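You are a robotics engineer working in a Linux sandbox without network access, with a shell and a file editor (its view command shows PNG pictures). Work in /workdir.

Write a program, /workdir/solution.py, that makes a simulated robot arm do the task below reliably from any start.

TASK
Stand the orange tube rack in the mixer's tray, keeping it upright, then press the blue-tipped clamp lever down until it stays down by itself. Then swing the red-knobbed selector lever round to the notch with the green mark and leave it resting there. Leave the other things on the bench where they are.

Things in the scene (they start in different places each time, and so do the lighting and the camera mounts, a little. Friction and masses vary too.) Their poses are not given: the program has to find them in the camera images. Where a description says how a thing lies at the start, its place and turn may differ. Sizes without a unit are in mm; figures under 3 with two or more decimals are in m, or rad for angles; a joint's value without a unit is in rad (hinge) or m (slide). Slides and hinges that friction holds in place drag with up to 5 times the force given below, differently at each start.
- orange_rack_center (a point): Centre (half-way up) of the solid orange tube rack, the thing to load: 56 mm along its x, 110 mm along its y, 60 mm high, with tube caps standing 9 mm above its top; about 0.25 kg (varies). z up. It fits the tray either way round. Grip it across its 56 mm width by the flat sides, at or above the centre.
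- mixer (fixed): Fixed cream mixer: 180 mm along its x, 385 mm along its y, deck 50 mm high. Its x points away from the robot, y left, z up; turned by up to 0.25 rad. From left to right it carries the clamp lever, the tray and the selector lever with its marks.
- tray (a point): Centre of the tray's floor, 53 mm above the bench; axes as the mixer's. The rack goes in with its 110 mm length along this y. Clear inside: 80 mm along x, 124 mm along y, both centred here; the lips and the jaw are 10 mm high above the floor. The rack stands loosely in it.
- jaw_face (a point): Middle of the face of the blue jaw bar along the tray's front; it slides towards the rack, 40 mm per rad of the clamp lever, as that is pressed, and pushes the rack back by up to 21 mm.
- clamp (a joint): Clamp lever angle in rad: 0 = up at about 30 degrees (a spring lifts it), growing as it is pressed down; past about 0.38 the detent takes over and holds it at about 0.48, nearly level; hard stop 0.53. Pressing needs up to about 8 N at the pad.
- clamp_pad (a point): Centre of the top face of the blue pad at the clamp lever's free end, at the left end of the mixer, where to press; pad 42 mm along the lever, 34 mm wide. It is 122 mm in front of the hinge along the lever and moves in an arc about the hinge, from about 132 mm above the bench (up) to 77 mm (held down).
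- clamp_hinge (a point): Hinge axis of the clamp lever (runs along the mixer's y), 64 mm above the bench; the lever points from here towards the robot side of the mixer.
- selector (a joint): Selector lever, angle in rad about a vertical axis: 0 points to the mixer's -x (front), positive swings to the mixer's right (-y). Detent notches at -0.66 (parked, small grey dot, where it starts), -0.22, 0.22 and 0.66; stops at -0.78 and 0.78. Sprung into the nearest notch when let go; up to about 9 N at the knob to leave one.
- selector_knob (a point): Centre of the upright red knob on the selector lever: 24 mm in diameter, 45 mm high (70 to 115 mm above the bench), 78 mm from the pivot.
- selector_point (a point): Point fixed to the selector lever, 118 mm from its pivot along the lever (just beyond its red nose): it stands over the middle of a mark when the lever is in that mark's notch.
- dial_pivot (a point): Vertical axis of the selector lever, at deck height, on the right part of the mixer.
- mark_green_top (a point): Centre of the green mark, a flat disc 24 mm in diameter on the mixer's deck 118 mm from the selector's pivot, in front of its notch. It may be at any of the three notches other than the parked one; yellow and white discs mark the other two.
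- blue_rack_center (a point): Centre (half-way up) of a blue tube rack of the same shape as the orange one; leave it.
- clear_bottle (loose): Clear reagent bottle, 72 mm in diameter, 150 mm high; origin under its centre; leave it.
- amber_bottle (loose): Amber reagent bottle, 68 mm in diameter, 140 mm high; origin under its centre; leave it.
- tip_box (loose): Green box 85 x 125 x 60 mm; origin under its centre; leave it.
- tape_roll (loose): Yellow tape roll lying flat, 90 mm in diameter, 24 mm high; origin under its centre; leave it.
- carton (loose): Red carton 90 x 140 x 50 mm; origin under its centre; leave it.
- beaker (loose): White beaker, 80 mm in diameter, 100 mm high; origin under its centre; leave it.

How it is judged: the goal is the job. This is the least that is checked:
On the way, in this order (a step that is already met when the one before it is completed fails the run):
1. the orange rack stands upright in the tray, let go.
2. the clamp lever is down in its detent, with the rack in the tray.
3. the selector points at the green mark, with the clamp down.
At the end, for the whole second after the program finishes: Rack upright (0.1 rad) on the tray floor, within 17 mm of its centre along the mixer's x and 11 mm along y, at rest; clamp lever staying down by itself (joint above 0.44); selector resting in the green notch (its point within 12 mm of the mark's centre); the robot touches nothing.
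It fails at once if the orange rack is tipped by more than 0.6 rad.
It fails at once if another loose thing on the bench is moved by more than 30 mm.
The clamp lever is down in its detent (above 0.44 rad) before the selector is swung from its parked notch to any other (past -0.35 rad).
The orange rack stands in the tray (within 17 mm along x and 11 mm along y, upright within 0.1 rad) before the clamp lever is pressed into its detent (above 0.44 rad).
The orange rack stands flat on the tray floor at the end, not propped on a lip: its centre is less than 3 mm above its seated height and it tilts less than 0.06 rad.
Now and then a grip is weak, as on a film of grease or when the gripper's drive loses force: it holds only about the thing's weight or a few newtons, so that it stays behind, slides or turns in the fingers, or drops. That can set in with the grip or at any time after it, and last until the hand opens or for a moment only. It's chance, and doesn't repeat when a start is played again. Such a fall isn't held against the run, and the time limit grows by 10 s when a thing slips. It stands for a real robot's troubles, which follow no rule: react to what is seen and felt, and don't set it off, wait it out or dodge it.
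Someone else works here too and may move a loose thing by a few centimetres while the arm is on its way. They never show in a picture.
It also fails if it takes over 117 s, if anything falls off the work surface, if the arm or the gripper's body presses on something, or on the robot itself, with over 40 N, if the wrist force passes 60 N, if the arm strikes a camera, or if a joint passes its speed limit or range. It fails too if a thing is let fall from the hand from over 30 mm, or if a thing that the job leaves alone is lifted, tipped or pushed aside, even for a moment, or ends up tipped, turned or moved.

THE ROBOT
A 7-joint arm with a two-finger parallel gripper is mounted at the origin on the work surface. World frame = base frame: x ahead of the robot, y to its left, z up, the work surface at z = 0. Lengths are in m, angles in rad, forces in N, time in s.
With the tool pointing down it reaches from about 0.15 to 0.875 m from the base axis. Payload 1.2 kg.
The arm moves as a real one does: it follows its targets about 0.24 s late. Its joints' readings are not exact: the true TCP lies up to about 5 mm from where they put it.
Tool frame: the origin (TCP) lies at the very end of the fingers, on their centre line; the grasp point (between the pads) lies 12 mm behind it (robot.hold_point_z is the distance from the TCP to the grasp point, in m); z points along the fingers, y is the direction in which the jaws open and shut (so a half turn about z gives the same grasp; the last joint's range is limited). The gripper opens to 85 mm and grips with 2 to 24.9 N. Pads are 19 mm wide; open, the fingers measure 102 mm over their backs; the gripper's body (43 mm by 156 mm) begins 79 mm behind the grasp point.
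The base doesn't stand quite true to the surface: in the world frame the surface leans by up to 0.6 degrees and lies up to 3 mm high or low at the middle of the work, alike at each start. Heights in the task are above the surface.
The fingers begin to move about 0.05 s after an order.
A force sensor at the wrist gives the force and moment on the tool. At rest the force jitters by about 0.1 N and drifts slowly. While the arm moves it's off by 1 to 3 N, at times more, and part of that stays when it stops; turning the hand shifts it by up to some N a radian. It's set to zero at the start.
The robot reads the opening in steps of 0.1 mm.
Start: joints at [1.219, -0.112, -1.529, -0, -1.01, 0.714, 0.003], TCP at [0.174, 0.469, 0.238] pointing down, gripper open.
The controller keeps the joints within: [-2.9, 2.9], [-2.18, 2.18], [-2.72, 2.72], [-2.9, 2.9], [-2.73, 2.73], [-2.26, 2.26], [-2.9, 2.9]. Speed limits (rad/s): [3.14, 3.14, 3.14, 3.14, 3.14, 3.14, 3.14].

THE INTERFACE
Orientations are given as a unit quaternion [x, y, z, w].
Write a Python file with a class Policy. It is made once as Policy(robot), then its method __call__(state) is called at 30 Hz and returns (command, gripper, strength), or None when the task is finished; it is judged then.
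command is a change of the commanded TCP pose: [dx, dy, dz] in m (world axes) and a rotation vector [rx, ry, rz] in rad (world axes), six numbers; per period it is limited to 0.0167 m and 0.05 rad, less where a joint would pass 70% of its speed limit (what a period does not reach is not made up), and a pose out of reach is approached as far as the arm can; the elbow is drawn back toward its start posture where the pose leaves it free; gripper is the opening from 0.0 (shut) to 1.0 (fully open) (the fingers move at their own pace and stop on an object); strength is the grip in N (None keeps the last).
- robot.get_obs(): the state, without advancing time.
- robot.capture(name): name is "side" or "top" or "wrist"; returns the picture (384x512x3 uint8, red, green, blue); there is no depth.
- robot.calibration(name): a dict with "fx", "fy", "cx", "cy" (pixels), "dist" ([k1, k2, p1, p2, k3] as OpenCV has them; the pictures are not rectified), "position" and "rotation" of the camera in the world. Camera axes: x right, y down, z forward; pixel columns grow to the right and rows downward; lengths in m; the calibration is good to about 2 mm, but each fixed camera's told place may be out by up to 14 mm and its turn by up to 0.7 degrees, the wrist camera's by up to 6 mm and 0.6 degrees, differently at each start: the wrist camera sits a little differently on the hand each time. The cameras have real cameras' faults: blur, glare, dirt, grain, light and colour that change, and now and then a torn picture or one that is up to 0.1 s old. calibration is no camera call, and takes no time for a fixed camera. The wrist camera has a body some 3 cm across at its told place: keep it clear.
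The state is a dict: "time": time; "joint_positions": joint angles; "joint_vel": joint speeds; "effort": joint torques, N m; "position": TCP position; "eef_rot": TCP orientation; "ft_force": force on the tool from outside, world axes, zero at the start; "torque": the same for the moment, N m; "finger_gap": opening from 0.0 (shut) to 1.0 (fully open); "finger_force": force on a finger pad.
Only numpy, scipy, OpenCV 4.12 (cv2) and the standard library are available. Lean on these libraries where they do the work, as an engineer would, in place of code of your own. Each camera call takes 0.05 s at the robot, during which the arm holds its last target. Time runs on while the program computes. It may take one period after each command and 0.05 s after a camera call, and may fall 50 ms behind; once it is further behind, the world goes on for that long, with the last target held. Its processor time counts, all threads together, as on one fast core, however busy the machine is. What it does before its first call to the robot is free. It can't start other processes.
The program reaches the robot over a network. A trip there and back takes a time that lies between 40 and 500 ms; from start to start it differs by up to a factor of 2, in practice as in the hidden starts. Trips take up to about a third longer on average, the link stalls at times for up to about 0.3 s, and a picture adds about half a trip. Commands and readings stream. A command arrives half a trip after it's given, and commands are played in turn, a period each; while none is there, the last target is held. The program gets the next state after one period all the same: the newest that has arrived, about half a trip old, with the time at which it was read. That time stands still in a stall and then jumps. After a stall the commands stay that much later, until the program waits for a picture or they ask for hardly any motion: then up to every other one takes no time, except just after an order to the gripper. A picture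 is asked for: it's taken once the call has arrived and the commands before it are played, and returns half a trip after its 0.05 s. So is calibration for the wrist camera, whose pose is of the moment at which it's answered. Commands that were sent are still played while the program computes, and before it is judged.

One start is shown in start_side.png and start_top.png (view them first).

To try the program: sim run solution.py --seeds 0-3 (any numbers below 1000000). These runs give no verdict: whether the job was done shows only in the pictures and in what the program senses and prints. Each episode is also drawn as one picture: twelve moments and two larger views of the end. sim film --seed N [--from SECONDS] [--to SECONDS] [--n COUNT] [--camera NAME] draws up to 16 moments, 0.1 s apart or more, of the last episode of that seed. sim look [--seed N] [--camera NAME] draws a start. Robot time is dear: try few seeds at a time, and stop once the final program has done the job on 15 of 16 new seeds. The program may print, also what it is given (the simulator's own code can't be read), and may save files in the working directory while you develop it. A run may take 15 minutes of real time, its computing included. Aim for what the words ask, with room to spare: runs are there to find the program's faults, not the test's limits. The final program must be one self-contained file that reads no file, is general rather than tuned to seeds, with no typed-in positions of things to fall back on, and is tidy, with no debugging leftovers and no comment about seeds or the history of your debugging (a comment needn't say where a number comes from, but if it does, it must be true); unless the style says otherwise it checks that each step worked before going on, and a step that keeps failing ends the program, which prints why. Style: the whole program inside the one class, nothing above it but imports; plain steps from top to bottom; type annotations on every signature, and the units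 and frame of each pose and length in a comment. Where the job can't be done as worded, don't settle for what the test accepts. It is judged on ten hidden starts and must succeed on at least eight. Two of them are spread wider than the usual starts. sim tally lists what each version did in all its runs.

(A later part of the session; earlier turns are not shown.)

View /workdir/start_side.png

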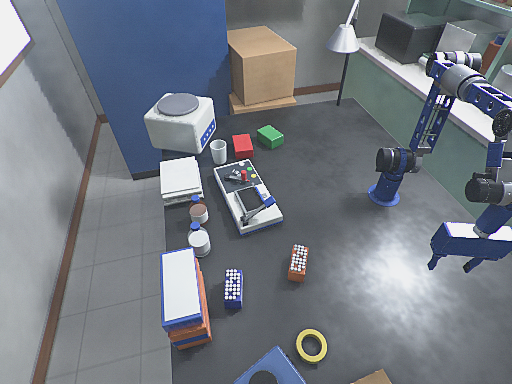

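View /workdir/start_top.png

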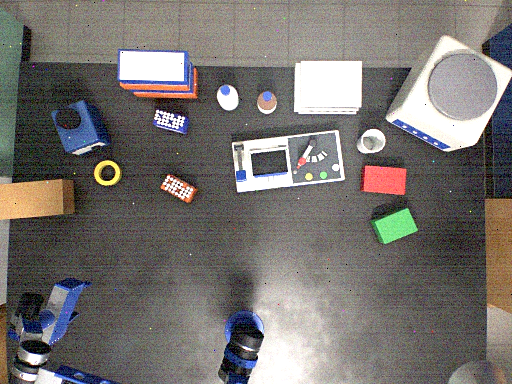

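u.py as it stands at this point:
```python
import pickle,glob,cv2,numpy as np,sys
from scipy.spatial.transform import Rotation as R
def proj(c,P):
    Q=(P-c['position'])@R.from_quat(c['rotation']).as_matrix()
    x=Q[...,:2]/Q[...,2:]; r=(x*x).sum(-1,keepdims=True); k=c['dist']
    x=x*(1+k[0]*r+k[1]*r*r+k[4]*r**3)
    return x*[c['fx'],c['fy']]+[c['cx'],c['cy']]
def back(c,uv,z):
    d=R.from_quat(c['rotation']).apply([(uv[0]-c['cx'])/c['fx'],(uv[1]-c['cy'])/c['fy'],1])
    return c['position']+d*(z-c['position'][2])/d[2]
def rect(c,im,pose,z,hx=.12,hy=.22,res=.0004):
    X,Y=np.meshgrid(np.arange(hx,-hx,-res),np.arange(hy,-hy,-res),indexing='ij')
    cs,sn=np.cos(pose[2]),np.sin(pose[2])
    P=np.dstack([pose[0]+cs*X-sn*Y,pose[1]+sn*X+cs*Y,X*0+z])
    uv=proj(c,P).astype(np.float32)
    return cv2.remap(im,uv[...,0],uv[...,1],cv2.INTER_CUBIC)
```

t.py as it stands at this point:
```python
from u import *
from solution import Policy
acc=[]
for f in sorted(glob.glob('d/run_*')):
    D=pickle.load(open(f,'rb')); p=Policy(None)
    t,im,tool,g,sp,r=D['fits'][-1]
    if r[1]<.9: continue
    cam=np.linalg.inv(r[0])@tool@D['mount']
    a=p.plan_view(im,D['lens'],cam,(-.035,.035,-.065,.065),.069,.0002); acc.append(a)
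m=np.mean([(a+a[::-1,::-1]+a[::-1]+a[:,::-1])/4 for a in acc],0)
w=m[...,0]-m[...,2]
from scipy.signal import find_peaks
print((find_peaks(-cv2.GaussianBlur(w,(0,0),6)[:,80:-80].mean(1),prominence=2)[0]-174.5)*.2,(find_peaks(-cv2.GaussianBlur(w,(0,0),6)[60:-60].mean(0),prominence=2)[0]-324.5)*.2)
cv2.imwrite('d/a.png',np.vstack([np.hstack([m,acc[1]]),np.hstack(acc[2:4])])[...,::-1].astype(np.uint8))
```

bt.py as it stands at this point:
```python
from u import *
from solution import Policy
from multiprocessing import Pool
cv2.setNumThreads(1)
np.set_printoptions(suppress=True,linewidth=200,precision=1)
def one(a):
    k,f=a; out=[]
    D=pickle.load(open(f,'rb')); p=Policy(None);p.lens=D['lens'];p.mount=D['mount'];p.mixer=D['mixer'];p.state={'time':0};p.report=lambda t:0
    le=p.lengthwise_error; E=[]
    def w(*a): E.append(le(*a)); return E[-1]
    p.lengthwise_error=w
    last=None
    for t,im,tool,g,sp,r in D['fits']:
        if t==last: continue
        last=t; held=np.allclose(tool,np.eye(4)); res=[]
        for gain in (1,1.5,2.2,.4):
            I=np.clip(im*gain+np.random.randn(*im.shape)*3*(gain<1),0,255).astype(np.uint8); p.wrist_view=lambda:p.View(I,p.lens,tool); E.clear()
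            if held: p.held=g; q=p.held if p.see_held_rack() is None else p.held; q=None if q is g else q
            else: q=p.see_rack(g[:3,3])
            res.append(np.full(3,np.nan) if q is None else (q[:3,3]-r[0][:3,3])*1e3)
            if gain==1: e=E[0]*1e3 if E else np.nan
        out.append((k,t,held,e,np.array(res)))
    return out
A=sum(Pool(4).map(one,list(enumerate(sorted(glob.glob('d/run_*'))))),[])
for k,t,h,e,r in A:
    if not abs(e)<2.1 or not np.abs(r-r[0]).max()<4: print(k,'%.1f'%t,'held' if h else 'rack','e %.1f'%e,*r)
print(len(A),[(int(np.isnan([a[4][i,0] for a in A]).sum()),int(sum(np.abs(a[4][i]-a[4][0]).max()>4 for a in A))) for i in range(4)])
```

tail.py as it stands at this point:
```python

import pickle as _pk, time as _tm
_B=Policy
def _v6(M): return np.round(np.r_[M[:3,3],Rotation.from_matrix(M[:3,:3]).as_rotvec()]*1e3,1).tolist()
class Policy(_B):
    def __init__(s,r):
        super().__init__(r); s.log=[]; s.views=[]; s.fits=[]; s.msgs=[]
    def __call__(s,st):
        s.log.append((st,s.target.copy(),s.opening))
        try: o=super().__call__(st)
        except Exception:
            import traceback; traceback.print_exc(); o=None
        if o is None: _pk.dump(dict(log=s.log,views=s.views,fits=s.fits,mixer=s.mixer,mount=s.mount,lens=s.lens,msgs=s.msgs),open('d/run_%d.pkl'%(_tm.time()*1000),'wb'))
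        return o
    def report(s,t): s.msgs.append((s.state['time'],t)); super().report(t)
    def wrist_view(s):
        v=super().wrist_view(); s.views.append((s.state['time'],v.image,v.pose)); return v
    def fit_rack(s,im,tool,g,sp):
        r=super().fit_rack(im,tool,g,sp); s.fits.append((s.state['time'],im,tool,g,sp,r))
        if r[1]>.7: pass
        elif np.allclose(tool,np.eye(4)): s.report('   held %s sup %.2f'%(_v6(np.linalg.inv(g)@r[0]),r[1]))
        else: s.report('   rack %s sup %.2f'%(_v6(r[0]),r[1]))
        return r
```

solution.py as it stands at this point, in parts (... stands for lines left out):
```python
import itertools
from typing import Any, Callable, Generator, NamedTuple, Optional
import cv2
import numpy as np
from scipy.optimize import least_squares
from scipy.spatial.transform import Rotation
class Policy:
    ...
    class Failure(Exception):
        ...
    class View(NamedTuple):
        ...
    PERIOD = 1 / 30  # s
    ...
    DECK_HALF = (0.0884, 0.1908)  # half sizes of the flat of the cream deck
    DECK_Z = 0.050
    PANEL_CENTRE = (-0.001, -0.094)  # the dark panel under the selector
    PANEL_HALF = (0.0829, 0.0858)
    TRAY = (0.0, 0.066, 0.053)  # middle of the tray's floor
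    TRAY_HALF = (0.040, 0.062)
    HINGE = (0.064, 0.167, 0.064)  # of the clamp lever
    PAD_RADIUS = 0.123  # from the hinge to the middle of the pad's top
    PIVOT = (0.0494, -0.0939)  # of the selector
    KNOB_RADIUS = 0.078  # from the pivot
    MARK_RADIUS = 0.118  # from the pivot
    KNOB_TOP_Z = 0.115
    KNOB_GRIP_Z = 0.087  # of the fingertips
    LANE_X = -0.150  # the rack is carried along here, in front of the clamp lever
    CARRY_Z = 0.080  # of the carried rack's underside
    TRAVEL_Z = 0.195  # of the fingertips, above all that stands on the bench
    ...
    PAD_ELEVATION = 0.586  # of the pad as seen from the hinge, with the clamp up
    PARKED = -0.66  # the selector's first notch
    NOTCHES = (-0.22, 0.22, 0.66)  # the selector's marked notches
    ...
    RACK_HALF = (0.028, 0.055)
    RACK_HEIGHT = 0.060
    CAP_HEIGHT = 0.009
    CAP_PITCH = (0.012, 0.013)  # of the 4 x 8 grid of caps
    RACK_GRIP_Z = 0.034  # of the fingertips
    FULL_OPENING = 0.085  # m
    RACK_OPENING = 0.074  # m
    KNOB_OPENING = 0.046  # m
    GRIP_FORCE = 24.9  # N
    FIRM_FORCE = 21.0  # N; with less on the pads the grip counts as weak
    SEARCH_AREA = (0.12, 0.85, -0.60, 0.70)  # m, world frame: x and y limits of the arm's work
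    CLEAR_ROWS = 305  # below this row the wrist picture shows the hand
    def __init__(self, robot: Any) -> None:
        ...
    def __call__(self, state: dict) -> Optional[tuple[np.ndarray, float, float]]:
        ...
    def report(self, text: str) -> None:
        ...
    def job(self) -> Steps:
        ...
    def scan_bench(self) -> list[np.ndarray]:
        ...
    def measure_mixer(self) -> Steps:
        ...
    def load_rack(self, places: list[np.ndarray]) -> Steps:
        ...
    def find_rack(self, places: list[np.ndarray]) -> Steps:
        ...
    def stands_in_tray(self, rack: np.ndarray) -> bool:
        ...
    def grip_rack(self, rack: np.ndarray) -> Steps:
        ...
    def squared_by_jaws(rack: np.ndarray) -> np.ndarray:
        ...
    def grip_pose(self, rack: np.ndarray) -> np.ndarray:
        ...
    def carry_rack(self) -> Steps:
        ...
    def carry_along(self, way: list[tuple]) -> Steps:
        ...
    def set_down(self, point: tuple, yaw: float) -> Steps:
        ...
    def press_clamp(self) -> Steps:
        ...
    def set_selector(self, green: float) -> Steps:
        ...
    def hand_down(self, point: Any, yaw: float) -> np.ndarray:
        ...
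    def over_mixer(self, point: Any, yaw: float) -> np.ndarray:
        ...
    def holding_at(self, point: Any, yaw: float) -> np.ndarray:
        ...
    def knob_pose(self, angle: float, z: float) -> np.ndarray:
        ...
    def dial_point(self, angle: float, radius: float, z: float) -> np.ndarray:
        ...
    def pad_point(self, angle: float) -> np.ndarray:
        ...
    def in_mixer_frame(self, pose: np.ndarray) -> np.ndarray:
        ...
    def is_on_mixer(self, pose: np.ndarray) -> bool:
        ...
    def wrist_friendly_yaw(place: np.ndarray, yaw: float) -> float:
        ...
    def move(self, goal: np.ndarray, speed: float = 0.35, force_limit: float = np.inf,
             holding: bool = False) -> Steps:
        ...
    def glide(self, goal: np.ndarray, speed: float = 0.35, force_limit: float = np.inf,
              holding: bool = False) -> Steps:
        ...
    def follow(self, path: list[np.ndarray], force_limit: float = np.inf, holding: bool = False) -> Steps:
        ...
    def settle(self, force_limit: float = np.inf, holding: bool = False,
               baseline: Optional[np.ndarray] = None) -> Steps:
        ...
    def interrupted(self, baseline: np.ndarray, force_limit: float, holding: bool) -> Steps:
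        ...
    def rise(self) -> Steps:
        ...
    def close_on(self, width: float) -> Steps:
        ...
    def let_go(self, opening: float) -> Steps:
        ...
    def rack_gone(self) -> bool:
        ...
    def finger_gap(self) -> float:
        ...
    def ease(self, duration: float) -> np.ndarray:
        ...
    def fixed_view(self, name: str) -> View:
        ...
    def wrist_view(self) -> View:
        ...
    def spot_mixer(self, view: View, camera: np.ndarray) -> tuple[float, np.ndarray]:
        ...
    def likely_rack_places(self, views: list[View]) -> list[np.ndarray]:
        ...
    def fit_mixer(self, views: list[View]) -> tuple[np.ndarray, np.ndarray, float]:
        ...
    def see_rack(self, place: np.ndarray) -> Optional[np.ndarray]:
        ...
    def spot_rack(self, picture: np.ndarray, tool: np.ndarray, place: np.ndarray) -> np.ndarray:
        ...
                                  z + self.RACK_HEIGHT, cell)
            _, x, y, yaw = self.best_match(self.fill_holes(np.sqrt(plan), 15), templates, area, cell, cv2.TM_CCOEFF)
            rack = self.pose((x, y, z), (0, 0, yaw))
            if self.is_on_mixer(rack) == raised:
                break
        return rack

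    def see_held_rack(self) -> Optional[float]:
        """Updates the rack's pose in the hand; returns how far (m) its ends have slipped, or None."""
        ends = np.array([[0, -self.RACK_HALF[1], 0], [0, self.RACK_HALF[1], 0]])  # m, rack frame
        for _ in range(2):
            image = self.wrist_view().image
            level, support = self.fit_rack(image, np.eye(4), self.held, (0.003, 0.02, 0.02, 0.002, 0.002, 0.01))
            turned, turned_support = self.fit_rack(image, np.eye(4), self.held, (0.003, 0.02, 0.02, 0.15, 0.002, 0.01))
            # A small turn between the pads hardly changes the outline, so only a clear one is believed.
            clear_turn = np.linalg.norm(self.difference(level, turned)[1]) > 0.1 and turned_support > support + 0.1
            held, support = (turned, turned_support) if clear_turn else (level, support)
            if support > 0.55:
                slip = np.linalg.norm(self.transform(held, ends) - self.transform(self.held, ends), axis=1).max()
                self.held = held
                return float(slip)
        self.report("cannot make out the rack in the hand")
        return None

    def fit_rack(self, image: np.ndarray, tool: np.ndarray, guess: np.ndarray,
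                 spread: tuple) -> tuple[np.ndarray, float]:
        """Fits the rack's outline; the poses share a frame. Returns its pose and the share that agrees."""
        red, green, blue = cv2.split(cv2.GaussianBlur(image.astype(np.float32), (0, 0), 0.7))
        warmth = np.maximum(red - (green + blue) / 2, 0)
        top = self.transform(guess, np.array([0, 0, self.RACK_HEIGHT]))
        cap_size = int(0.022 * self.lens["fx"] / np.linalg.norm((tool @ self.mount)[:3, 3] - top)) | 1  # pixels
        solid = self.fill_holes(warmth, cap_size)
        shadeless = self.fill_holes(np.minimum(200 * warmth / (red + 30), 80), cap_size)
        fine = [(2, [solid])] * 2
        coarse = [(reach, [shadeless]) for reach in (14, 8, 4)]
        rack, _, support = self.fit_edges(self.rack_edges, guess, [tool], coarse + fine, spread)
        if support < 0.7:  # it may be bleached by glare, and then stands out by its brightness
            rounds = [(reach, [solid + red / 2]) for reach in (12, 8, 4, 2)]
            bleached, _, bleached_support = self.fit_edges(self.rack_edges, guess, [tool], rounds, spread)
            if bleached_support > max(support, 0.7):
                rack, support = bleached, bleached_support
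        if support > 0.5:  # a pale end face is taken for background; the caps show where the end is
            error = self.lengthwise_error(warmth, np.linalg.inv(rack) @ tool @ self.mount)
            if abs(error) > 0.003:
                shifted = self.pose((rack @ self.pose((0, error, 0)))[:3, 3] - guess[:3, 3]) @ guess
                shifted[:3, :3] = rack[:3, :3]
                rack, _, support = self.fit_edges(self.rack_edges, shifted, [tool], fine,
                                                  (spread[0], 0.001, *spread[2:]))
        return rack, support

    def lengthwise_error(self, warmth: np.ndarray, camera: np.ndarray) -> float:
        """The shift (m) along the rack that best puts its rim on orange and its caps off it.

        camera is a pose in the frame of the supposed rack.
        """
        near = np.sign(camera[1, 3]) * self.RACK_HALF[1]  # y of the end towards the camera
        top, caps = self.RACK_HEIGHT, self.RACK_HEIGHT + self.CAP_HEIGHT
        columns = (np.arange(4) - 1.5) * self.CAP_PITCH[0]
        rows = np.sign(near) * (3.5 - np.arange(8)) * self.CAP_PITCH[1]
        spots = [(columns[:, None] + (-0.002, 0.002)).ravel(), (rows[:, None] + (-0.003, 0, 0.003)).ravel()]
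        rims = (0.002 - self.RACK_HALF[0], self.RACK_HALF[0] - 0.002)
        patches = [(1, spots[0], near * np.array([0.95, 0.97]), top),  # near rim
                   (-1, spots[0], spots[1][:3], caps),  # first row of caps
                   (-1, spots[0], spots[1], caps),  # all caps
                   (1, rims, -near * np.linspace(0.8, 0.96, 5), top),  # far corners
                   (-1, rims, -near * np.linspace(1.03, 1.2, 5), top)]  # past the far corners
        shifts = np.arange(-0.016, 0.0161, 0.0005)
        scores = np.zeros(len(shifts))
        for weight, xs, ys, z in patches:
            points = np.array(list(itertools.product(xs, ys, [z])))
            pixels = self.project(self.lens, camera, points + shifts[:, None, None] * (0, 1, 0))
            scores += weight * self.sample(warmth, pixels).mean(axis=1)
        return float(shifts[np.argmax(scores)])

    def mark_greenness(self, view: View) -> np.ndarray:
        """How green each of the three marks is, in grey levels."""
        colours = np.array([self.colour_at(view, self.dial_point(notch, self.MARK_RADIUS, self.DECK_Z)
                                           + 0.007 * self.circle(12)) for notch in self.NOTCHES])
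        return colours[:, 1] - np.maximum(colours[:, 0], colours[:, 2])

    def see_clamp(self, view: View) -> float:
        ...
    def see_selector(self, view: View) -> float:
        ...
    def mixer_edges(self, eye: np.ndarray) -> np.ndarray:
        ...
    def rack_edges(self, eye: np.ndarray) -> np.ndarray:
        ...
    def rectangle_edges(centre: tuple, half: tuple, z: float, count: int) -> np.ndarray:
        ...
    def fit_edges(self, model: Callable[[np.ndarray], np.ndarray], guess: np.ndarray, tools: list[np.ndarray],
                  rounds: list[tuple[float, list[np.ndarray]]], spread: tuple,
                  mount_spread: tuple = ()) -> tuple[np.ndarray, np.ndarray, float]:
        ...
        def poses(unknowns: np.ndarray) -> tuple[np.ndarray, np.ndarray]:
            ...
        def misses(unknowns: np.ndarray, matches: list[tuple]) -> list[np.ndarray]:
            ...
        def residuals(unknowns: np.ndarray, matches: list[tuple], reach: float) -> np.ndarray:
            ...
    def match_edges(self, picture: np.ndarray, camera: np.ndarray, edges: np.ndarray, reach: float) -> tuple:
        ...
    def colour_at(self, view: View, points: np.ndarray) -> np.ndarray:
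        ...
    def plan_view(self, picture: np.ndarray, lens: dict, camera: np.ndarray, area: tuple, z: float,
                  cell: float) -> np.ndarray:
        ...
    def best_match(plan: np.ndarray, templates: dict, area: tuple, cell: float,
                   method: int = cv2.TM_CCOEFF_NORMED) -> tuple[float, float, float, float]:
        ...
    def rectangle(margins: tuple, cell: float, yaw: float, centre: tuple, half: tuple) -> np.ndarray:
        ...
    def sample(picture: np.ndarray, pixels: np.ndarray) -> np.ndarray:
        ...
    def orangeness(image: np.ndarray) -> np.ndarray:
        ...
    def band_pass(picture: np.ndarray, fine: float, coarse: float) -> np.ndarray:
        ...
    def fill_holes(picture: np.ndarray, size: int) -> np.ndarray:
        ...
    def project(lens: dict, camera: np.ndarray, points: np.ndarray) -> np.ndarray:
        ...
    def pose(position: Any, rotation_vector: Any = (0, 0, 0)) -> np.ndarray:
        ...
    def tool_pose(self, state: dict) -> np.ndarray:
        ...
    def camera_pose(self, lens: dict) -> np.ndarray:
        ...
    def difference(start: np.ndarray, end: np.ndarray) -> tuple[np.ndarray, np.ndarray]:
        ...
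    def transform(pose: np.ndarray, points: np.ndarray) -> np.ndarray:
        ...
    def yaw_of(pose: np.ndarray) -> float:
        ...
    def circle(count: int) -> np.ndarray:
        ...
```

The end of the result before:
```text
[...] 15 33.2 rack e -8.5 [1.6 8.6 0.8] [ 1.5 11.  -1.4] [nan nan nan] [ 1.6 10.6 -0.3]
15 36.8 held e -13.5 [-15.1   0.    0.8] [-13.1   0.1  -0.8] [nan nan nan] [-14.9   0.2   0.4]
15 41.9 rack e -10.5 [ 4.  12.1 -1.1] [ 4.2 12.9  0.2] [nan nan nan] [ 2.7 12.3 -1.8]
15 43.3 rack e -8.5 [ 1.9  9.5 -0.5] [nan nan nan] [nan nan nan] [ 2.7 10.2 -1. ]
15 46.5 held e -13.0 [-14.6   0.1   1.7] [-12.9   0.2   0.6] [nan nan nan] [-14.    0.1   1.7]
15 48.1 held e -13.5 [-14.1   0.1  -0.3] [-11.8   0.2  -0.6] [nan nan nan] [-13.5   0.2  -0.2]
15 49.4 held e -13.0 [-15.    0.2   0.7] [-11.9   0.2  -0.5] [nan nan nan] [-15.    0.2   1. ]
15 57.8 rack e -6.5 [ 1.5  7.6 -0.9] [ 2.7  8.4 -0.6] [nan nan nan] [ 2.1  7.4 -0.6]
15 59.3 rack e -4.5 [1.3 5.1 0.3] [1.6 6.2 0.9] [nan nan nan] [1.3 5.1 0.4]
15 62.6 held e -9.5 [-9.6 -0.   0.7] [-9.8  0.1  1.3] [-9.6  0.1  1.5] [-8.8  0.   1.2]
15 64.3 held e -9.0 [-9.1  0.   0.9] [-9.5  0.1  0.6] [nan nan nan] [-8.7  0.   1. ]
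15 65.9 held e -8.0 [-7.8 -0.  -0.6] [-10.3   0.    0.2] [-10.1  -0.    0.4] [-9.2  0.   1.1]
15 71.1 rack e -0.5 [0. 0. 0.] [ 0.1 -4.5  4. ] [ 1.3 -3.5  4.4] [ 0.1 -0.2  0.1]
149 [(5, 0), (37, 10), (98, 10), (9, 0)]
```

```bash
cd /workdir; cat > t.py <<'E'
from u import *
fs=sorted(glob.glob('d/run_*'));o=[]
for k,tt in ((0,18.8),(0,38.7),(3,19.7),(4,24.8),(4,27.0),(12,47.0),(4,11.6),(15,48.1)):
    D=pickle.load(open(fs[k],'rb')); im=[f[1] for f in D['fits'] if abs(f[0]-tt)<.07][0][110:335,175:335]; f=im.astype(np.float32)
    g=lambda a:np.dstack([np.clip(a,0,255).astype(np.uint8)]*3)
    o.append(np.vstack([im[...,::-1],g((f[...,0]-f[...,2])*3),g(f[...,2])]))
cv2.imwrite('d/a.png',cv2.resize(np.hstack(o),None,fx=1.5,fy=1.5))
E
python3 t.py
```

View /workdir/d/a.png

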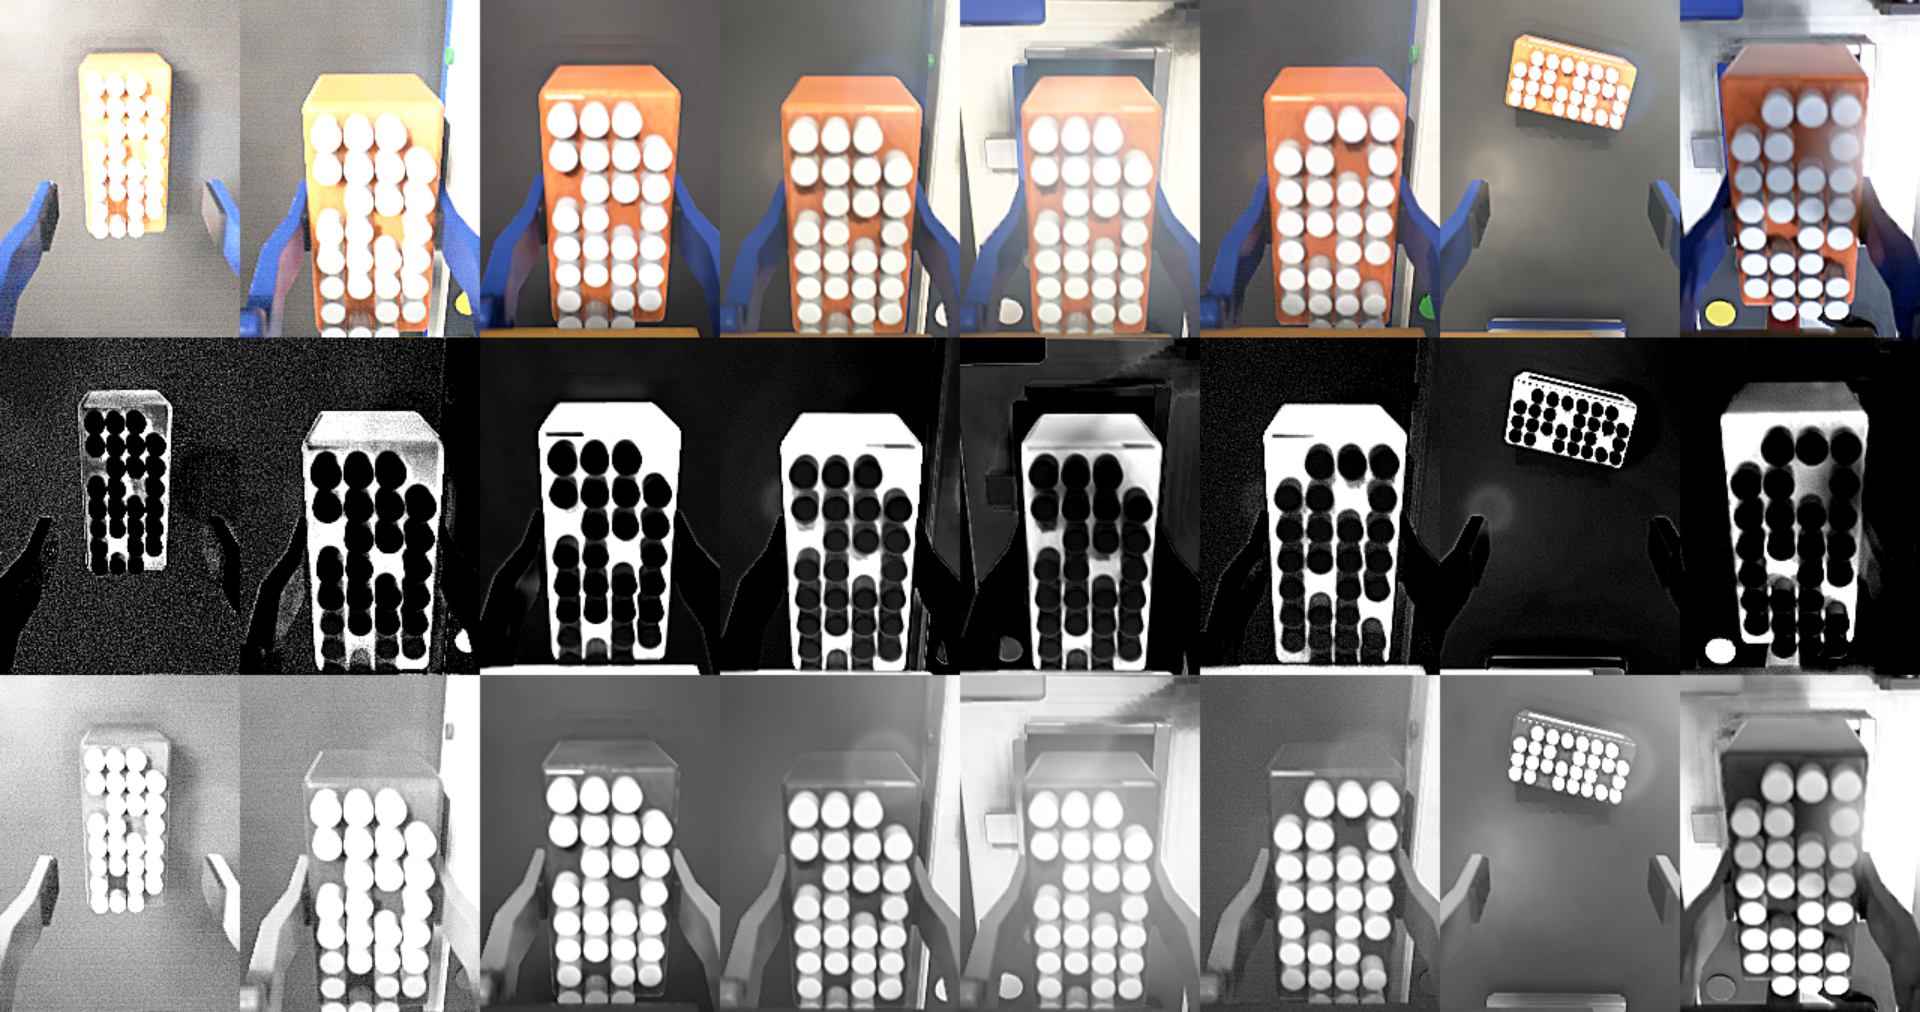

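```bash
cd /workdir; python3 - <<'E'
s=open('solution.py').read()
def cut(a,b,new):
    global s
    i=s.index(a); j=s.index(b,i); s=s[:i]+new+s[j:]
def rep(a,b):
    global s
    assert a in s,a
    s=s.replace(a,b)
rep("red, green, blue = cv2.split(cv2.GaussianBlur(image.astype(np.float32), (0, 0), 0.7))\n        warmth = np.maximum(red - (green + blue) / 2, 0)","red, _, blue = cv2.split(cv2.GaussianBlur(image.astype(np.float32), (0, 0), 0.7))\n        warmth = np.maximum(red - blue, 0)")
rep("np.minimum(200 * warmth / (red + 30), 80)","np.minimum(200 * warmth / (red + 30), 90)")
cut("    def lengthwise_error","    def mark_greenness",'''    def lengthwise_error(self, warmth: np.ndarray, camera: np.ndarray) -> float:
        """The shift (m) along the rack that clears its near rim of caps; 0 if it already is clear.

        camera is a pose in the frame of the supposed rack.
        """
        towards = np.sign(camera[1, 3])
        end_face = (abs(camera[1, 3]) - self.RACK_HALF[1]) * self.RACK_HEIGHT / camera[2, 3]  # m, as it appears
        if end_face < 0.002:
            return 0.0
        shifts = towards * np.arange(0, 1.5 * end_face + 0.002, 0.0005)
        xs = np.add.outer((np.arange(4) - 1.5) * self.CAP_PITCH[0], (-0.002, 0.002)).ravel()
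        ys = np.add.outer((3.5 - np.arange(8)) * self.CAP_PITCH[1], (-0.003, 0.0, 0.003)).ravel()
        patches = []
        for rows, z in ((ys, self.RACK_HEIGHT + self.CAP_HEIGHT), (np.array([0.052, 0.054]), self.RACK_HEIGHT)):
            points = np.array([(x, y, z) for y in towards * rows for x in xs])
            patches.append(self.sample(warmth, self.project(self.lens, camera, points + shifts[:, None, None] * (0, 1, 0))))
        caps, rim = (np.clip((patch - np.percentile(patches[0], 30)) / 30, 0, 1) for patch in patches)
        first_row = caps[:, :3 * len(xs)]
        scores = rim.mean(axis=1) - first_row.mean(axis=1) - caps.mean(axis=1)
        return float(shifts[np.argmax(scores)]) if scores.max() > scores[0] + 0.3 else 0.0

''')
open('solution.py','w').write(s)
E
sed -i 's/for gain in (1,1.5,2.2,.4)/for gain in (1,1.3,1.7,.4)/; s/not np.abs(r-r\[0\]).max()<4/not np.abs(r[[0,1,3]]).max()<3/' bt.py; OMP_NUM_THREADS=1 python3 bt.py
```

```text
0 12.1 rack e 0.0 [ 0.  -0.4 -0.4] [nan nan nan] [nan nan nan] [ 0.1 -0.6 -0.2]
0 13.9 rack e -7.0 [nan nan nan] [nan nan nan] [nan nan nan] [nan nan nan]
0 14.4 rack e -4.0 [nan nan nan] [nan nan nan] [nan nan nan] [nan nan nan]
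0 16.9 rack e 0.0 [ 0.2 -0.  -0.2] [nan nan nan] [nan nan nan] [ 0.3 -0.  -0.3]
0 18.8 rack e 0.0 [ 0.1 -0.1 -0.4] [nan nan nan] [nan nan nan] [-0.1 -0.2 -0.4]
0 22.1 held e -3.5 [-2.5  0.  -0.1] [nan nan nan] [nan nan nan] [nan nan nan]
0 23.7 held e -3.0 [ 0.4 -0.4 -0.4] [nan nan nan] [nan nan nan] [nan nan nan]
0 27.8 rack e 0.0 [ 0.1 -0.  -0.1] [nan nan nan] [nan nan nan] [ 0.2 -0.5  0.7]
0 29.7 rack e 0.0 [ 0.1  0.3 -0.3] [nan nan nan] [nan nan nan] [ 0.4  0.6 -0.1]
0 33.1 held e -4.5 [-3.  -0.  -0.4] [nan nan nan] [nan nan nan] [-3.1  0.  -0.2]
0 34.6 held e -6.5 [nan nan nan] [-0.3 -0.  -0.5] [nan nan nan] [nan nan nan]
0 38.7 held e 0.0 [0.1 0.  0.1] [nan nan nan] [nan nan nan] [-5.3  0.   0.1]
0 40.9 held e 0.0 [-0.2 -0.3  0.4] [-13.9  -0.6   1.8] [nan nan nan] [-0.  -0.5  1.4]
4 17.8 held e 0.0 [0.1 0.  0.1] [nan nan nan] [-0.5  0.1 -0.5] [ 0.3  0.  -0.3]
4 19.4 held e 0.0 [0.1 0.  0.2] [nan nan nan] [-0.8  0.1 -0.3] [0.4 0.  0.7]
4 27.0 held e 0.0 [ 0.3 -0.   0.9] [-10.9   0.    0.2] [-0.8 -0.  -0.8] [ 0.3 -0.1  0.9]
12 15.6 rack e 0.0 [-0.1  0.1  0. ] [nan nan nan] [nan nan nan] [-0.1  0.   0. ]
12 20.4 held e 0.0 [ 0.1 -0.   0.1] [-6.2  0.1 -2.1] [-0.4 -0.  -1.7] [ 0.3 -0.   0.7]
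12 31.3 held e 0.0 [0.1 0.  0.6] [-6.   0.1 -1.6] [-0.4  0.  -0.7] [0.2 0.  0.9]
15 31.8 rack e -10.0 [ 2.  11.2  0.1] [ 3.2 13.   0.2] [nan nan nan] [ 1.7 10.   0.1]
15 33.2 rack e -7.5 [1.6 8.2 0.4] [nan nan nan] [nan nan nan] [1.3 7.9 0.5]
15 36.8 held e -11.0 [-12.    0.   -0.6] [-11.7   0.1  -0.1] [nan nan nan] [-12.6   0.2   0.5]
15 41.9 rack e -9.5 [ 2.8 10.6 -0.3] [ 3.8 12.9  0.1] [nan nan nan] [ 3.1 10.  -0.5]
15 43.3 rack e -6.5 [1.7 7.5 0.2] [nan nan nan] [nan nan nan] [2.4 6.9 0.1]
15 46.5 held e -11.0 [-11.4   0.   -0.2] [-12.1   0.1   0.9] [nan nan nan] [-11.3   0.1   0.3]
15 48.1 held e -11.0 [-11.3   0.1  -0.2] [-11.5   0.1  -0.5] [-11.2   0.2   0.2] [-11.6   0.1   0.2]
15 49.4 held e -11.0 [-11.5   0.1  -0. ] [-11.7   0.1  -0.3] [-11.    0.2   0.8] [-11.4   0.1  -0.2]
15 57.8 rack e -6.5 [ 0.8  7.8 -0.2] [ 1.5  7.5 -1.2] [ 2.5  8.4 -0.7] [2.1 7.6 0.1]
15 59.3 rack e -5.0 [ 1.2  5.  -0.2] [0.6 5.5 0.3] [1.2 4.5 0.8] [0.7 5.2 0.1]
15 62.6 held e -8.0 [-8.6 -0.   2.4] [-8.7  0.   2.4] [-9.1  0.1  2.4] [-8.8  0.   2. ]
15 64.3 held e -8.0 [-8.9  0.1  1.5] [-8.6  0.1  1.1] [-9.   0.1  1.2] [-8.7 -0.   1.8]
15 65.9 held e -8.0 [-7.6  0.   0.3] [-7.6  0.   0. ] [-7.8  0.  -0.2] [-9.7  0.1  1.5]
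149 [(3, 0), (16, 4), (34, 8), (5, 1)]
```

```bash
cd /workdir; python3 - <<'E'
s=open('solution.py').read()
def cut(a,b,new):
    global s
    i=s.index(a); j=s.index(b,i); s=s[:i]+new+s[j:]
def rep(a,b):
    global s
    assert a in s,a
    s=s.replace(a,b)
cut("    def see_held_rack","    def lengthwise_error",'''    def see_held_rack(self) -> Optional[float]:
        """Updates the rack's pose in the hand; returns how far (m) its ends have slipped, or None."""
        ends = np.array([[0, -self.RACK_HALF[1], 0], [0, self.RACK_HALF[1], 0]])  # m, rack frame
        slid = (0.003, 0.02, 0.02, 0.002, 0.002, 0.01)  # m and rad, rack frame
        turned = (0.003, 0.02, 0.02, 0.15, 0.002, 0.01)
        for _ in range(2):
            image = self.wrist_view().image
            held, support = self.fit_rack(image, np.eye(4), self.held, slid, search=False)
            for spread in (slid, turned):  # a bigger change is believed only if it fits clearly better
                if support < 0.8:
                    other, other_support = self.fit_rack(image, np.eye(4), self.held, spread)
                    if other_support > support + 0.1:
                        held, support = other, other_support
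            if support > 0.55:
                slip = np.linalg.norm(self.transform(held, ends) - self.transform(self.held, ends), axis=1).max()
                self.held = held
                return float(slip)
        self.report("cannot make out the rack in the hand")
        return None

    def fit_rack(self, image: np.ndarray, tool: np.ndarray, guess: np.ndarray, spread: tuple,
                 search: bool = True) -> tuple[np.ndarray, float]:
        """Fits the rack's outline, within a few pixels of the guess unless told to search.

        The poses share a frame; spread as for fit_edges. Returns the rack's pose and the share
        of its outline that agrees.
        """
        red, _, blue = cv2.split(cv2.GaussianBlur(image.astype(np.float32), (0, 0), 0.7))
        warmth = np.maximum(red - blue, 0)
        camera = tool @ self.mount
        distance = np.linalg.norm(camera[:3, 3] - self.transform(guess, np.array([0, 0, self.RACK_HEIGHT])))
        cap_size = int(0.022 * self.lens["fx"] / distance) | 1  # pixels, generously
        solid = self.fill_holes(warmth, cap_size)
        shadeless = self.fill_holes(np.minimum(200 * warmth / (red + 30), 90), cap_size)
        reaches = (14, 8, 4) if search else (3,)  # pixels
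        fine = [(2, [solid])] * 2
        rack, _, support = self.fit_edges(self.rack_edges, guess, [tool],
                                          [(reach, [shadeless]) for reach in reaches] + fine, spread)
        if support < 0.7:  # it may be bleached by glare, and then stands out by its brightness
            rounds = [(reach, [solid + red / 2]) for reach in (*reaches, 2)]
            bleached, _, bleached_support = self.fit_edges(self.rack_edges, guess, [tool], rounds, spread)
            if bleached_support > max(support, 0.7):
                return bleached, bleached_support
        if search and support > 0.5:  # a pale end face gets taken for background; the caps show that
            error = self.lengthwise_error(warmth, np.linalg.inv(rack) @ camera)
            if abs(error) > 0.003:
                shifted, _, shifted_support = self.fit_edges(self.rack_edges, rack @ self.pose((0, error, 0)),
                                                             [tool], fine, (0.001, 0.001, 0.001, *spread[3:]))
                if shifted_support > 0.6:
                    return shifted, shifted_support
        return rack, support

''')
rep('''        caps, rim = (np.clip((patch - np.percentile(patches[0], 30)) / 30, 0, 1) for patch in patches)
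''','''        white, orange = np.percentile(patches[0], 30), np.percentile(patches[1], 90)
        caps, rim = (np.clip((patch - white) / np.clip((orange - white) / 4, 5, 30), 0, 1) for patch in patches)
''')
open('solution.py','w').write(s)
E
sed -i 's/def fit_rack(s,im,tool,g,sp):/def fit_rack(s,im,tool,g,sp,**k):/; s/fit_rack(im,tool,g,sp);/fit_rack(im,tool,g,sp,**k);/' tail.py;  OMP_NUM_THREADS=1 python3 bt.py
```

```text
0 12.1 rack e 0.0 [ 0.  -0.4 -0.4] [nan nan nan] [nan nan nan] [ 0.1 -0.6 -0.2]
0 13.9 rack e 0.0 [ 6.7 30.6  0.1] [nan nan nan] [nan nan nan] [nan nan nan]
0 14.4 rack e 0.0 [20.2 46.6 -0.1] [nan nan nan] [nan nan nan] [nan nan nan]
0 16.9 rack e 0.0 [ 0.2 -0.  -0.2] [nan nan nan] [nan nan nan] [ 0.3 -0.1 -0.3]
0 18.8 rack e 0.0 [ 0.1 -0.1 -0.4] [nan nan nan] [nan nan nan] [ 0.4  0.1 -0.3]
0 22.1 held e nan [1.1 0.1 1.1] [nan nan nan] [nan nan nan] [ 1.4 -0.   1.9]
0 23.7 held e 0.0 [-0.3 -0.1 -0.7] [nan nan nan] [nan nan nan] [ 1.  -0.5  1.4]
0 27.8 rack e 0.0 [ 0.1 -0.  -0.1] [nan nan nan] [nan nan nan] [ 0.3 -0.2  0.3]
0 29.7 rack e 0.0 [ 0.1  0.3 -0.3] [nan nan nan] [nan nan nan] [ 0.1  0.4 -0.3]
0 33.1 held e nan [ 1.6 -0.   1.2] [ 0.1 -0.1  0.4] [nan nan nan] [1.7 0.  1.2]
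0 34.6 held e nan [-0.1  0.  -0.3] [-0.4  0.1 -1.1] [nan nan nan] [ 0.5 -0.2  1.5]
0 38.7 held e nan [0.1 0.  0.1] [ 1.8 -0.4  3. ] [nan nan nan] [ 0.2 -0.1  0.2]
0 40.9 held e nan [-0.2 -0.4  0.5] [-0.1 -0.7  2.6] [-2.4 -0.1 -1.8] [-0.2 -0.5  1. ]
1 16.0 held e nan [-0.1  0.  -0.6] [-0.1  0.1 -0.6] [-0.1  0.1 -0.8] [ 0.1  0.  -0.4]
1 17.6 held e nan [0.  0.  0.3] [0.  0.1 0.1] [0.2 0.1 0.5] [0.3 0.  0.3]
1 22.6 held e nan [0.  0.  0.1] [0.1 0.  0.3] [-0.2  0.  -0.2] [0.5 0.  0.3]
1 24.9 held e nan [0.3 0.  0.3] [0.  0.  0.2] [-0.2  0.   0.1] [0.6 0.  0.8]
2 16.5 held e nan [ 0.2 -0.   0.2] [ 0.1 -0.1  0.2] [-0.  -0.1  0.7] [ 0.3 -0.   0.7]
2 18.1 held e nan [ 0.  -0.   0.1] [ 0.1 -0.1  0.7] [-0.2 -0.2  0.9] [-0.1 -0.   0. ]
2 22.4 held e nan [-0.1  0.   0.1] [-0.1 -0.2  0.5] [ 0.1 -0.3  1.2] [-0.1  0.   0.1]
2 24.8 held e nan [ 0.1 -0.   0.3] [-0.3 -0.1 -0.6] [-0.4 -0.2 -0.6] [0.2 0.  0.6]
3 18.2 held e nan [ 0.1 -0.   0.1] [-0.1  0.  -0.1] [-0.4  0.  -0.6] [ 0.2 -0.   0.5]
3 19.7 held e nan [0.1 0.  0.1] [-0.2 -0.   0.1] [-1.  -0.1 -1.1] [ 0.1 -0.   0.2]
3 23.7 held e nan [ 0.3 -0.1  0.7] [-0.2 -0.   0.1] [-0.2  0.  -0.1] [ 1.1 -0.   1.7]
3 26.1 held e nan [0.3 0.  0.9] [-0.4  0.   0.7] [-0.6  0.1  0.4] [0.5 0.  1.4]
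4 19.4 held e nan [ 0.1 -0.   0.3] [0.3 0.1 1.2] [-0.7  0.1 -0. ] [0.2 0.1 0.1]
4 24.8 held e nan [ 0.1 -0.   0.3] [-0.2  0.  -0.2] [-0.5 -0.  -0.1] [ 0.1 -0.   0.4]
4 27.0 held e nan [ 0.3 -0.1  0.7] [ 0.2 -0.1  0.7] [-0.7 -0.  -0.3] [ 0.4 -0.   1.2]
5 16.2 held e nan [-0.1  0.1 -0.7] [-0.2  0.  -0.6] [-0.1 -0.   0.2] [-0.2  0.   0.4]
5 17.6 held e nan [-0.   0.  -0.1] [-0.2 -0.  -0.3] [0.  0.4 0.6] [ 0.2  0.  -0.3]
5 21.7 held e nan [0.1 0.1 0.3] [ 0.1 -0.1  1.1] [-0.8  0.1 -1.6] [0.  0.  0.3]
5 23.9 held e nan [0.2 0.1 0.1] [-0.4 -0.1 -0.6] [-0.6 -0.4 -0.4] [-0.1 -0.  -0. ]
6 18.7 held e nan [ 0.4 -0.   0.5] [ 0.  -0.2  0.3] [ 1.7 -0.9  5.4] [0.5 0.  0. ]
6 20.1 held e nan [-0.  -0.   0.1] [-0.2 -0.1  0. ] [ 0.4 -0.7  3. ] [0.1 0.  0.1]
6 25.2 held e nan [0.1 0.1 0.5] [ 0.  -0.   0.2] [-0.1 -0.2  0.4] [0.1 0.1 0.5]
6 27.5 held e nan [ 0.2 -0.   0.6] [-0.5 -0.1 -1. ] [-1.  -0.2 -1.9] [ 0.7 -0.   0.7]
7 18.4 held e nan [0.2 0.  0.6] [0.1 0.  0.2] [-0.1 -0.  -0. ] [ 0.1 -0.   0.3]
7 20.3 held e nan [-0.1  0.  -0. ] [-0.1  0.  -0.1] [-0.2 -0.1  0.2] [0.  0.  0.2]
7 25.2 held e nan [0.6 0.  0.8] [-0.1  0.  -0. ] [-0.1 -0.  -0.2] [0.5 0.  0.3]
7 28.1 held e nan [ 0.1 -0.   0.4] [-0.1 -0.   0.1] [-0.9 -0.  -0.4] [ 0.1 -0.   0.5]
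8 18.5 held e nan [0.2 0.  0.5] [0.1 0.  0.3] [-0.1  0.1 -0.1] [0.1 0.1 0.2]
8 20.2 held e nan [ 0.4 -0.  -0.4] [ 0.3  0.  -0.4] [ 0.2  0.1 -0.7] [ 0.5 -0.  -0.1]
8 25.2 held e nan [-0.  -0.  -0.1] [ 0.  0. -0.] [-0.4 -0.1 -0.7] [ 0.3 -0.   0.1]
8 27.6 held e nan [0.4 0.  0.3] [0.5 0.  0.3] [-0.3  0.1  0. ] [ 0.4  0.  -0.1]
8 33.3 rack e nan [-0.1 -0.4 -0.7] [-0.8 -0.1 -1.8] [-0.4  0.2 -2.9] [-0.4 -0.4 -0.6]
9 18.5 held e nan [ 0.2 -0.   0.4] [ 0.2 -0.   0.2] [ 0.3 -0.1  0.8] [ 0.2 -0.   0.4]
9 20.0 held e nan [0.  0.  0.3] [-0.1 -0.  -0.1] [ 0.  -0.1  0.3] [ 0.  -0.   0.1]
9 24.8 held e nan [-0.  0. -0.] [0.3 0.1 1. ] [-0.2 -0.   1.2] [0.3 0.1 1. ]
9 27.1 held e nan [0.3 0.  0.6] [-0.3 -0.   0.1] [-1.1 -0.1 -0.5] [0.2 0.  0.5]
10 19.2 held e nan [ 0.2 -0.   0. ] [ 0.2  0.  -0.1] [0.2 0.1 0. ] [ 0.8 -0.   0.4]
10 21.0 held e nan [-0.2 -0.  -0.4] [-0.  -0.  -0.1] [-0.   0.1 -0.2] [ 0.5 -0.1 -0.1]
10 25.2 held e nan [-0.   0.  -0.1] [ 0.   0.  -0.1] [-0.  -0.  -0.1] [ 0.2 -0.   0.5]
10 27.8 held e nan [ 0.  -0.   0.1] [ 0.1 -0.   0.2] [ 0.1 -0.   0.3] [ 1.1 -0.   1.1]
11 19.5 held e nan [0.2 0.  0.2] [0.3 0.  0.5] [ 0.4 -0.1  1.3] [0.4 0.  0.4]
11 21.3 held e nan [ 0.1 -0.   0.1] [0.2 0.  0.4] [-0.  -0.   0.5] [ 0. -0.  0.]
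11 25.8 held e nan [0.2 0.  0.6] [ 0.1 -0.1  0.5] [ 0.1 -0.   0.4] [0.1 0.1 0.8]
11 28.3 held e nan [ 0.3 -0.1  0.8] [ 0.1 -0.1  0.2] [-0.2 -0.1 -0.2] [ 0.5 -0.1  1.1]
12 18.9 held e nan [0.2 0.  0.4] [0.  0.  0.6] [0.8 0.  2.8] [ 0.1 -0.1  0.3]
12 29.8 held e nan [ 0.2 -0.1  0.6] [0.1 0.  0.8] [-0.2  0.1  1. ] [ 0.2 -0.1  0.5]
12 40.5 held e nan [0.1 0.  0.2] [-0.   0.  -0.4] [0.4 0.1 0.6] [0.2 0.  0.3]
12 42.1 held e nan [ 0.  -0.   0.1] [-0.1 -0.  -0.3] [ 0.7 -0.   2.4] [ 0.1 -0.   0.4]
12 47.0 held e nan [ 0.1 -0.   0.4] [-0. -0. -0.] [-0.7 -0.1 -0.5] [ 0.1 -0.   0.3]
12 49.2 held e nan [ 0.  -0.   0.3] [-0.3  0.  -0.8] [-0.2 -0.  -0.1] [ 0.2 -0.   0.7]
13 16.9 held e nan [0.1 0.  0.2] [ 0.1 -0.1 -0.1] [ 0.3 -0.2  0.5] [0.1 0.1 0.3]
13 18.6 held e nan [ 0.  -0.   0.3] [ 0.1 -0.   0. ] [ 0.2 -0.   0.8] [ 0.1 -0.1  0.3]
13 29.9 held e nan [0.1 0.  0.1] [ 0.1 -0.   0. ] [-0.2 -0.  -0.8] [ 0.6 -0.1  0.9]
13 31.6 held e nan [ 0.2 -0.   0.4] [ 0.1 -0.  -0. ] [ 0.  -0.  -0.7] [ 0.2 -0.1  0.4]
13 33.9 held e nan [-0.1  0.  -0.2] [-0.2  0.  -0.4] [-0.4  0.  -1.2] [-0.2 -0.  -0. ]
13 36.1 held e nan [0.1 0.  0.2] [-0.1  0.  -0.5] [-0.3  0.  -0.7] [ 0.1 -0.   0.3]
14 16.9 held e nan [0.1 0.  0.5] [0.1 0.1 0.3] [1.4 0.8 6.5] [0.3 0.1 0.8]
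14 18.2 held e nan [ 0.1 -0.   0.2] [0.2 0.  1. ] [0.2 0.  1.2] [ 0.2 -0.   0.4]
14 23.4 held e nan [-0.  -0.  -0.1] [0.2 0.  0.7] [0.3 0.1 1. ] [-0.1 -0.1 -0.2]
15 16.8 held e nan [ 0.  -0.1  0.3] [0.3 0.1 1.4] [-0.1  0.1  0.6] [-0.1 -0.  -0. ]
15 18.4 held e nan [ 0.2 -0.1  0.4] [0.4 0.1 1.4] [0.2 0.1 1.1] [ 0.1 -0.1  0.3]
15 22.2 held e nan [ 0.1 -0.   0.2] [0.1 0.  0.4] [0.2 0.  0.9] [ 0.2 -0.1  0.4]
15 24.4 held e nan [ 0.7 -0.   0.8] [ 0.6 -0.   0.3] [-0.3 -0.  -1.3] [ 0.7 -0.   0.6]
15 31.8 rack e -10.0 [ 2.1 11.1  0.4] [ 0.  -0.   0.5] [nan nan nan] [ 2.3 11.3 -0.3]
15 33.2 rack e -7.5 [1.6 8.2 0.3] [ 0.3 -0.5  0.4] [-1.7 -0.1 -1.9] [1.4 8.1 0.5]
15 36.8 held e -11.5 [-6.4 -0.  -0.8] [-5.   0.1  0.1] [0.8 0.1 1. ] [-14.8   0.1   0.8]
15 41.9 rack e -9.5 [ 2.8 10.6  0. ] [ 3.7 12.8 -0. ] [nan nan nan] [3.5 9.7 0.2]
15 43.3 rack e -6.5 [1.8 7.4 0.3] [ 0.6 -0.4  0.5] [-1.8  0.4 -2. ] [0.9 7.9 0.4]
15 46.5 held e -11.0 [-6.2 -0.   0.1] [-15.3   0.1   1.5] [0.5 0.1 1.5] [0.4 0.1 1.2]
15 48.1 held e nan [-0. -0.  0.] [0.2 0.  0.5] [0.3 0.2 1. ] [0.1 0.1 0.4]
15 49.4 held e nan [0.2 0.1 0.4] [0.1 0.  0.3] [0.7 0.2 1.9] [0.3 0.  0.8]
15 57.8 rack e -6.5 [ 1.5  7.6 -0.4] [ 1.5  7.7 -0.7] [ 0.6 -0.5 -0.7] [ 1.4  6.5 -0.3]
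15 59.3 rack e -5.0 [ 1.2  5.  -0.6] [ 1.   5.4 -0.3] [-0.1 -0.1 -0.5] [ 1.5  4.9 -0.4]
15 62.6 held e -8.0 [-9.  -0.   1.2] [-9.1  0.   1.2] [-7.3  0.1  1.2] [ 0.4 -0.1  1.5]
15 64.3 held e nan [-0.  -0.   0.2] [0.1 0.  0.3] [0.8 0.1 0.5] [0.2 0.  0.5]
15 65.9 held e nan [ 0.2 -0.  -0. ] [-0.2 -0.  -0.7] [ 0.2 -0.  -1.2] [ 0.  -0.1  0.1]
149 [(0, 0), (9, 4), (25, 8), (2, 3)]
```

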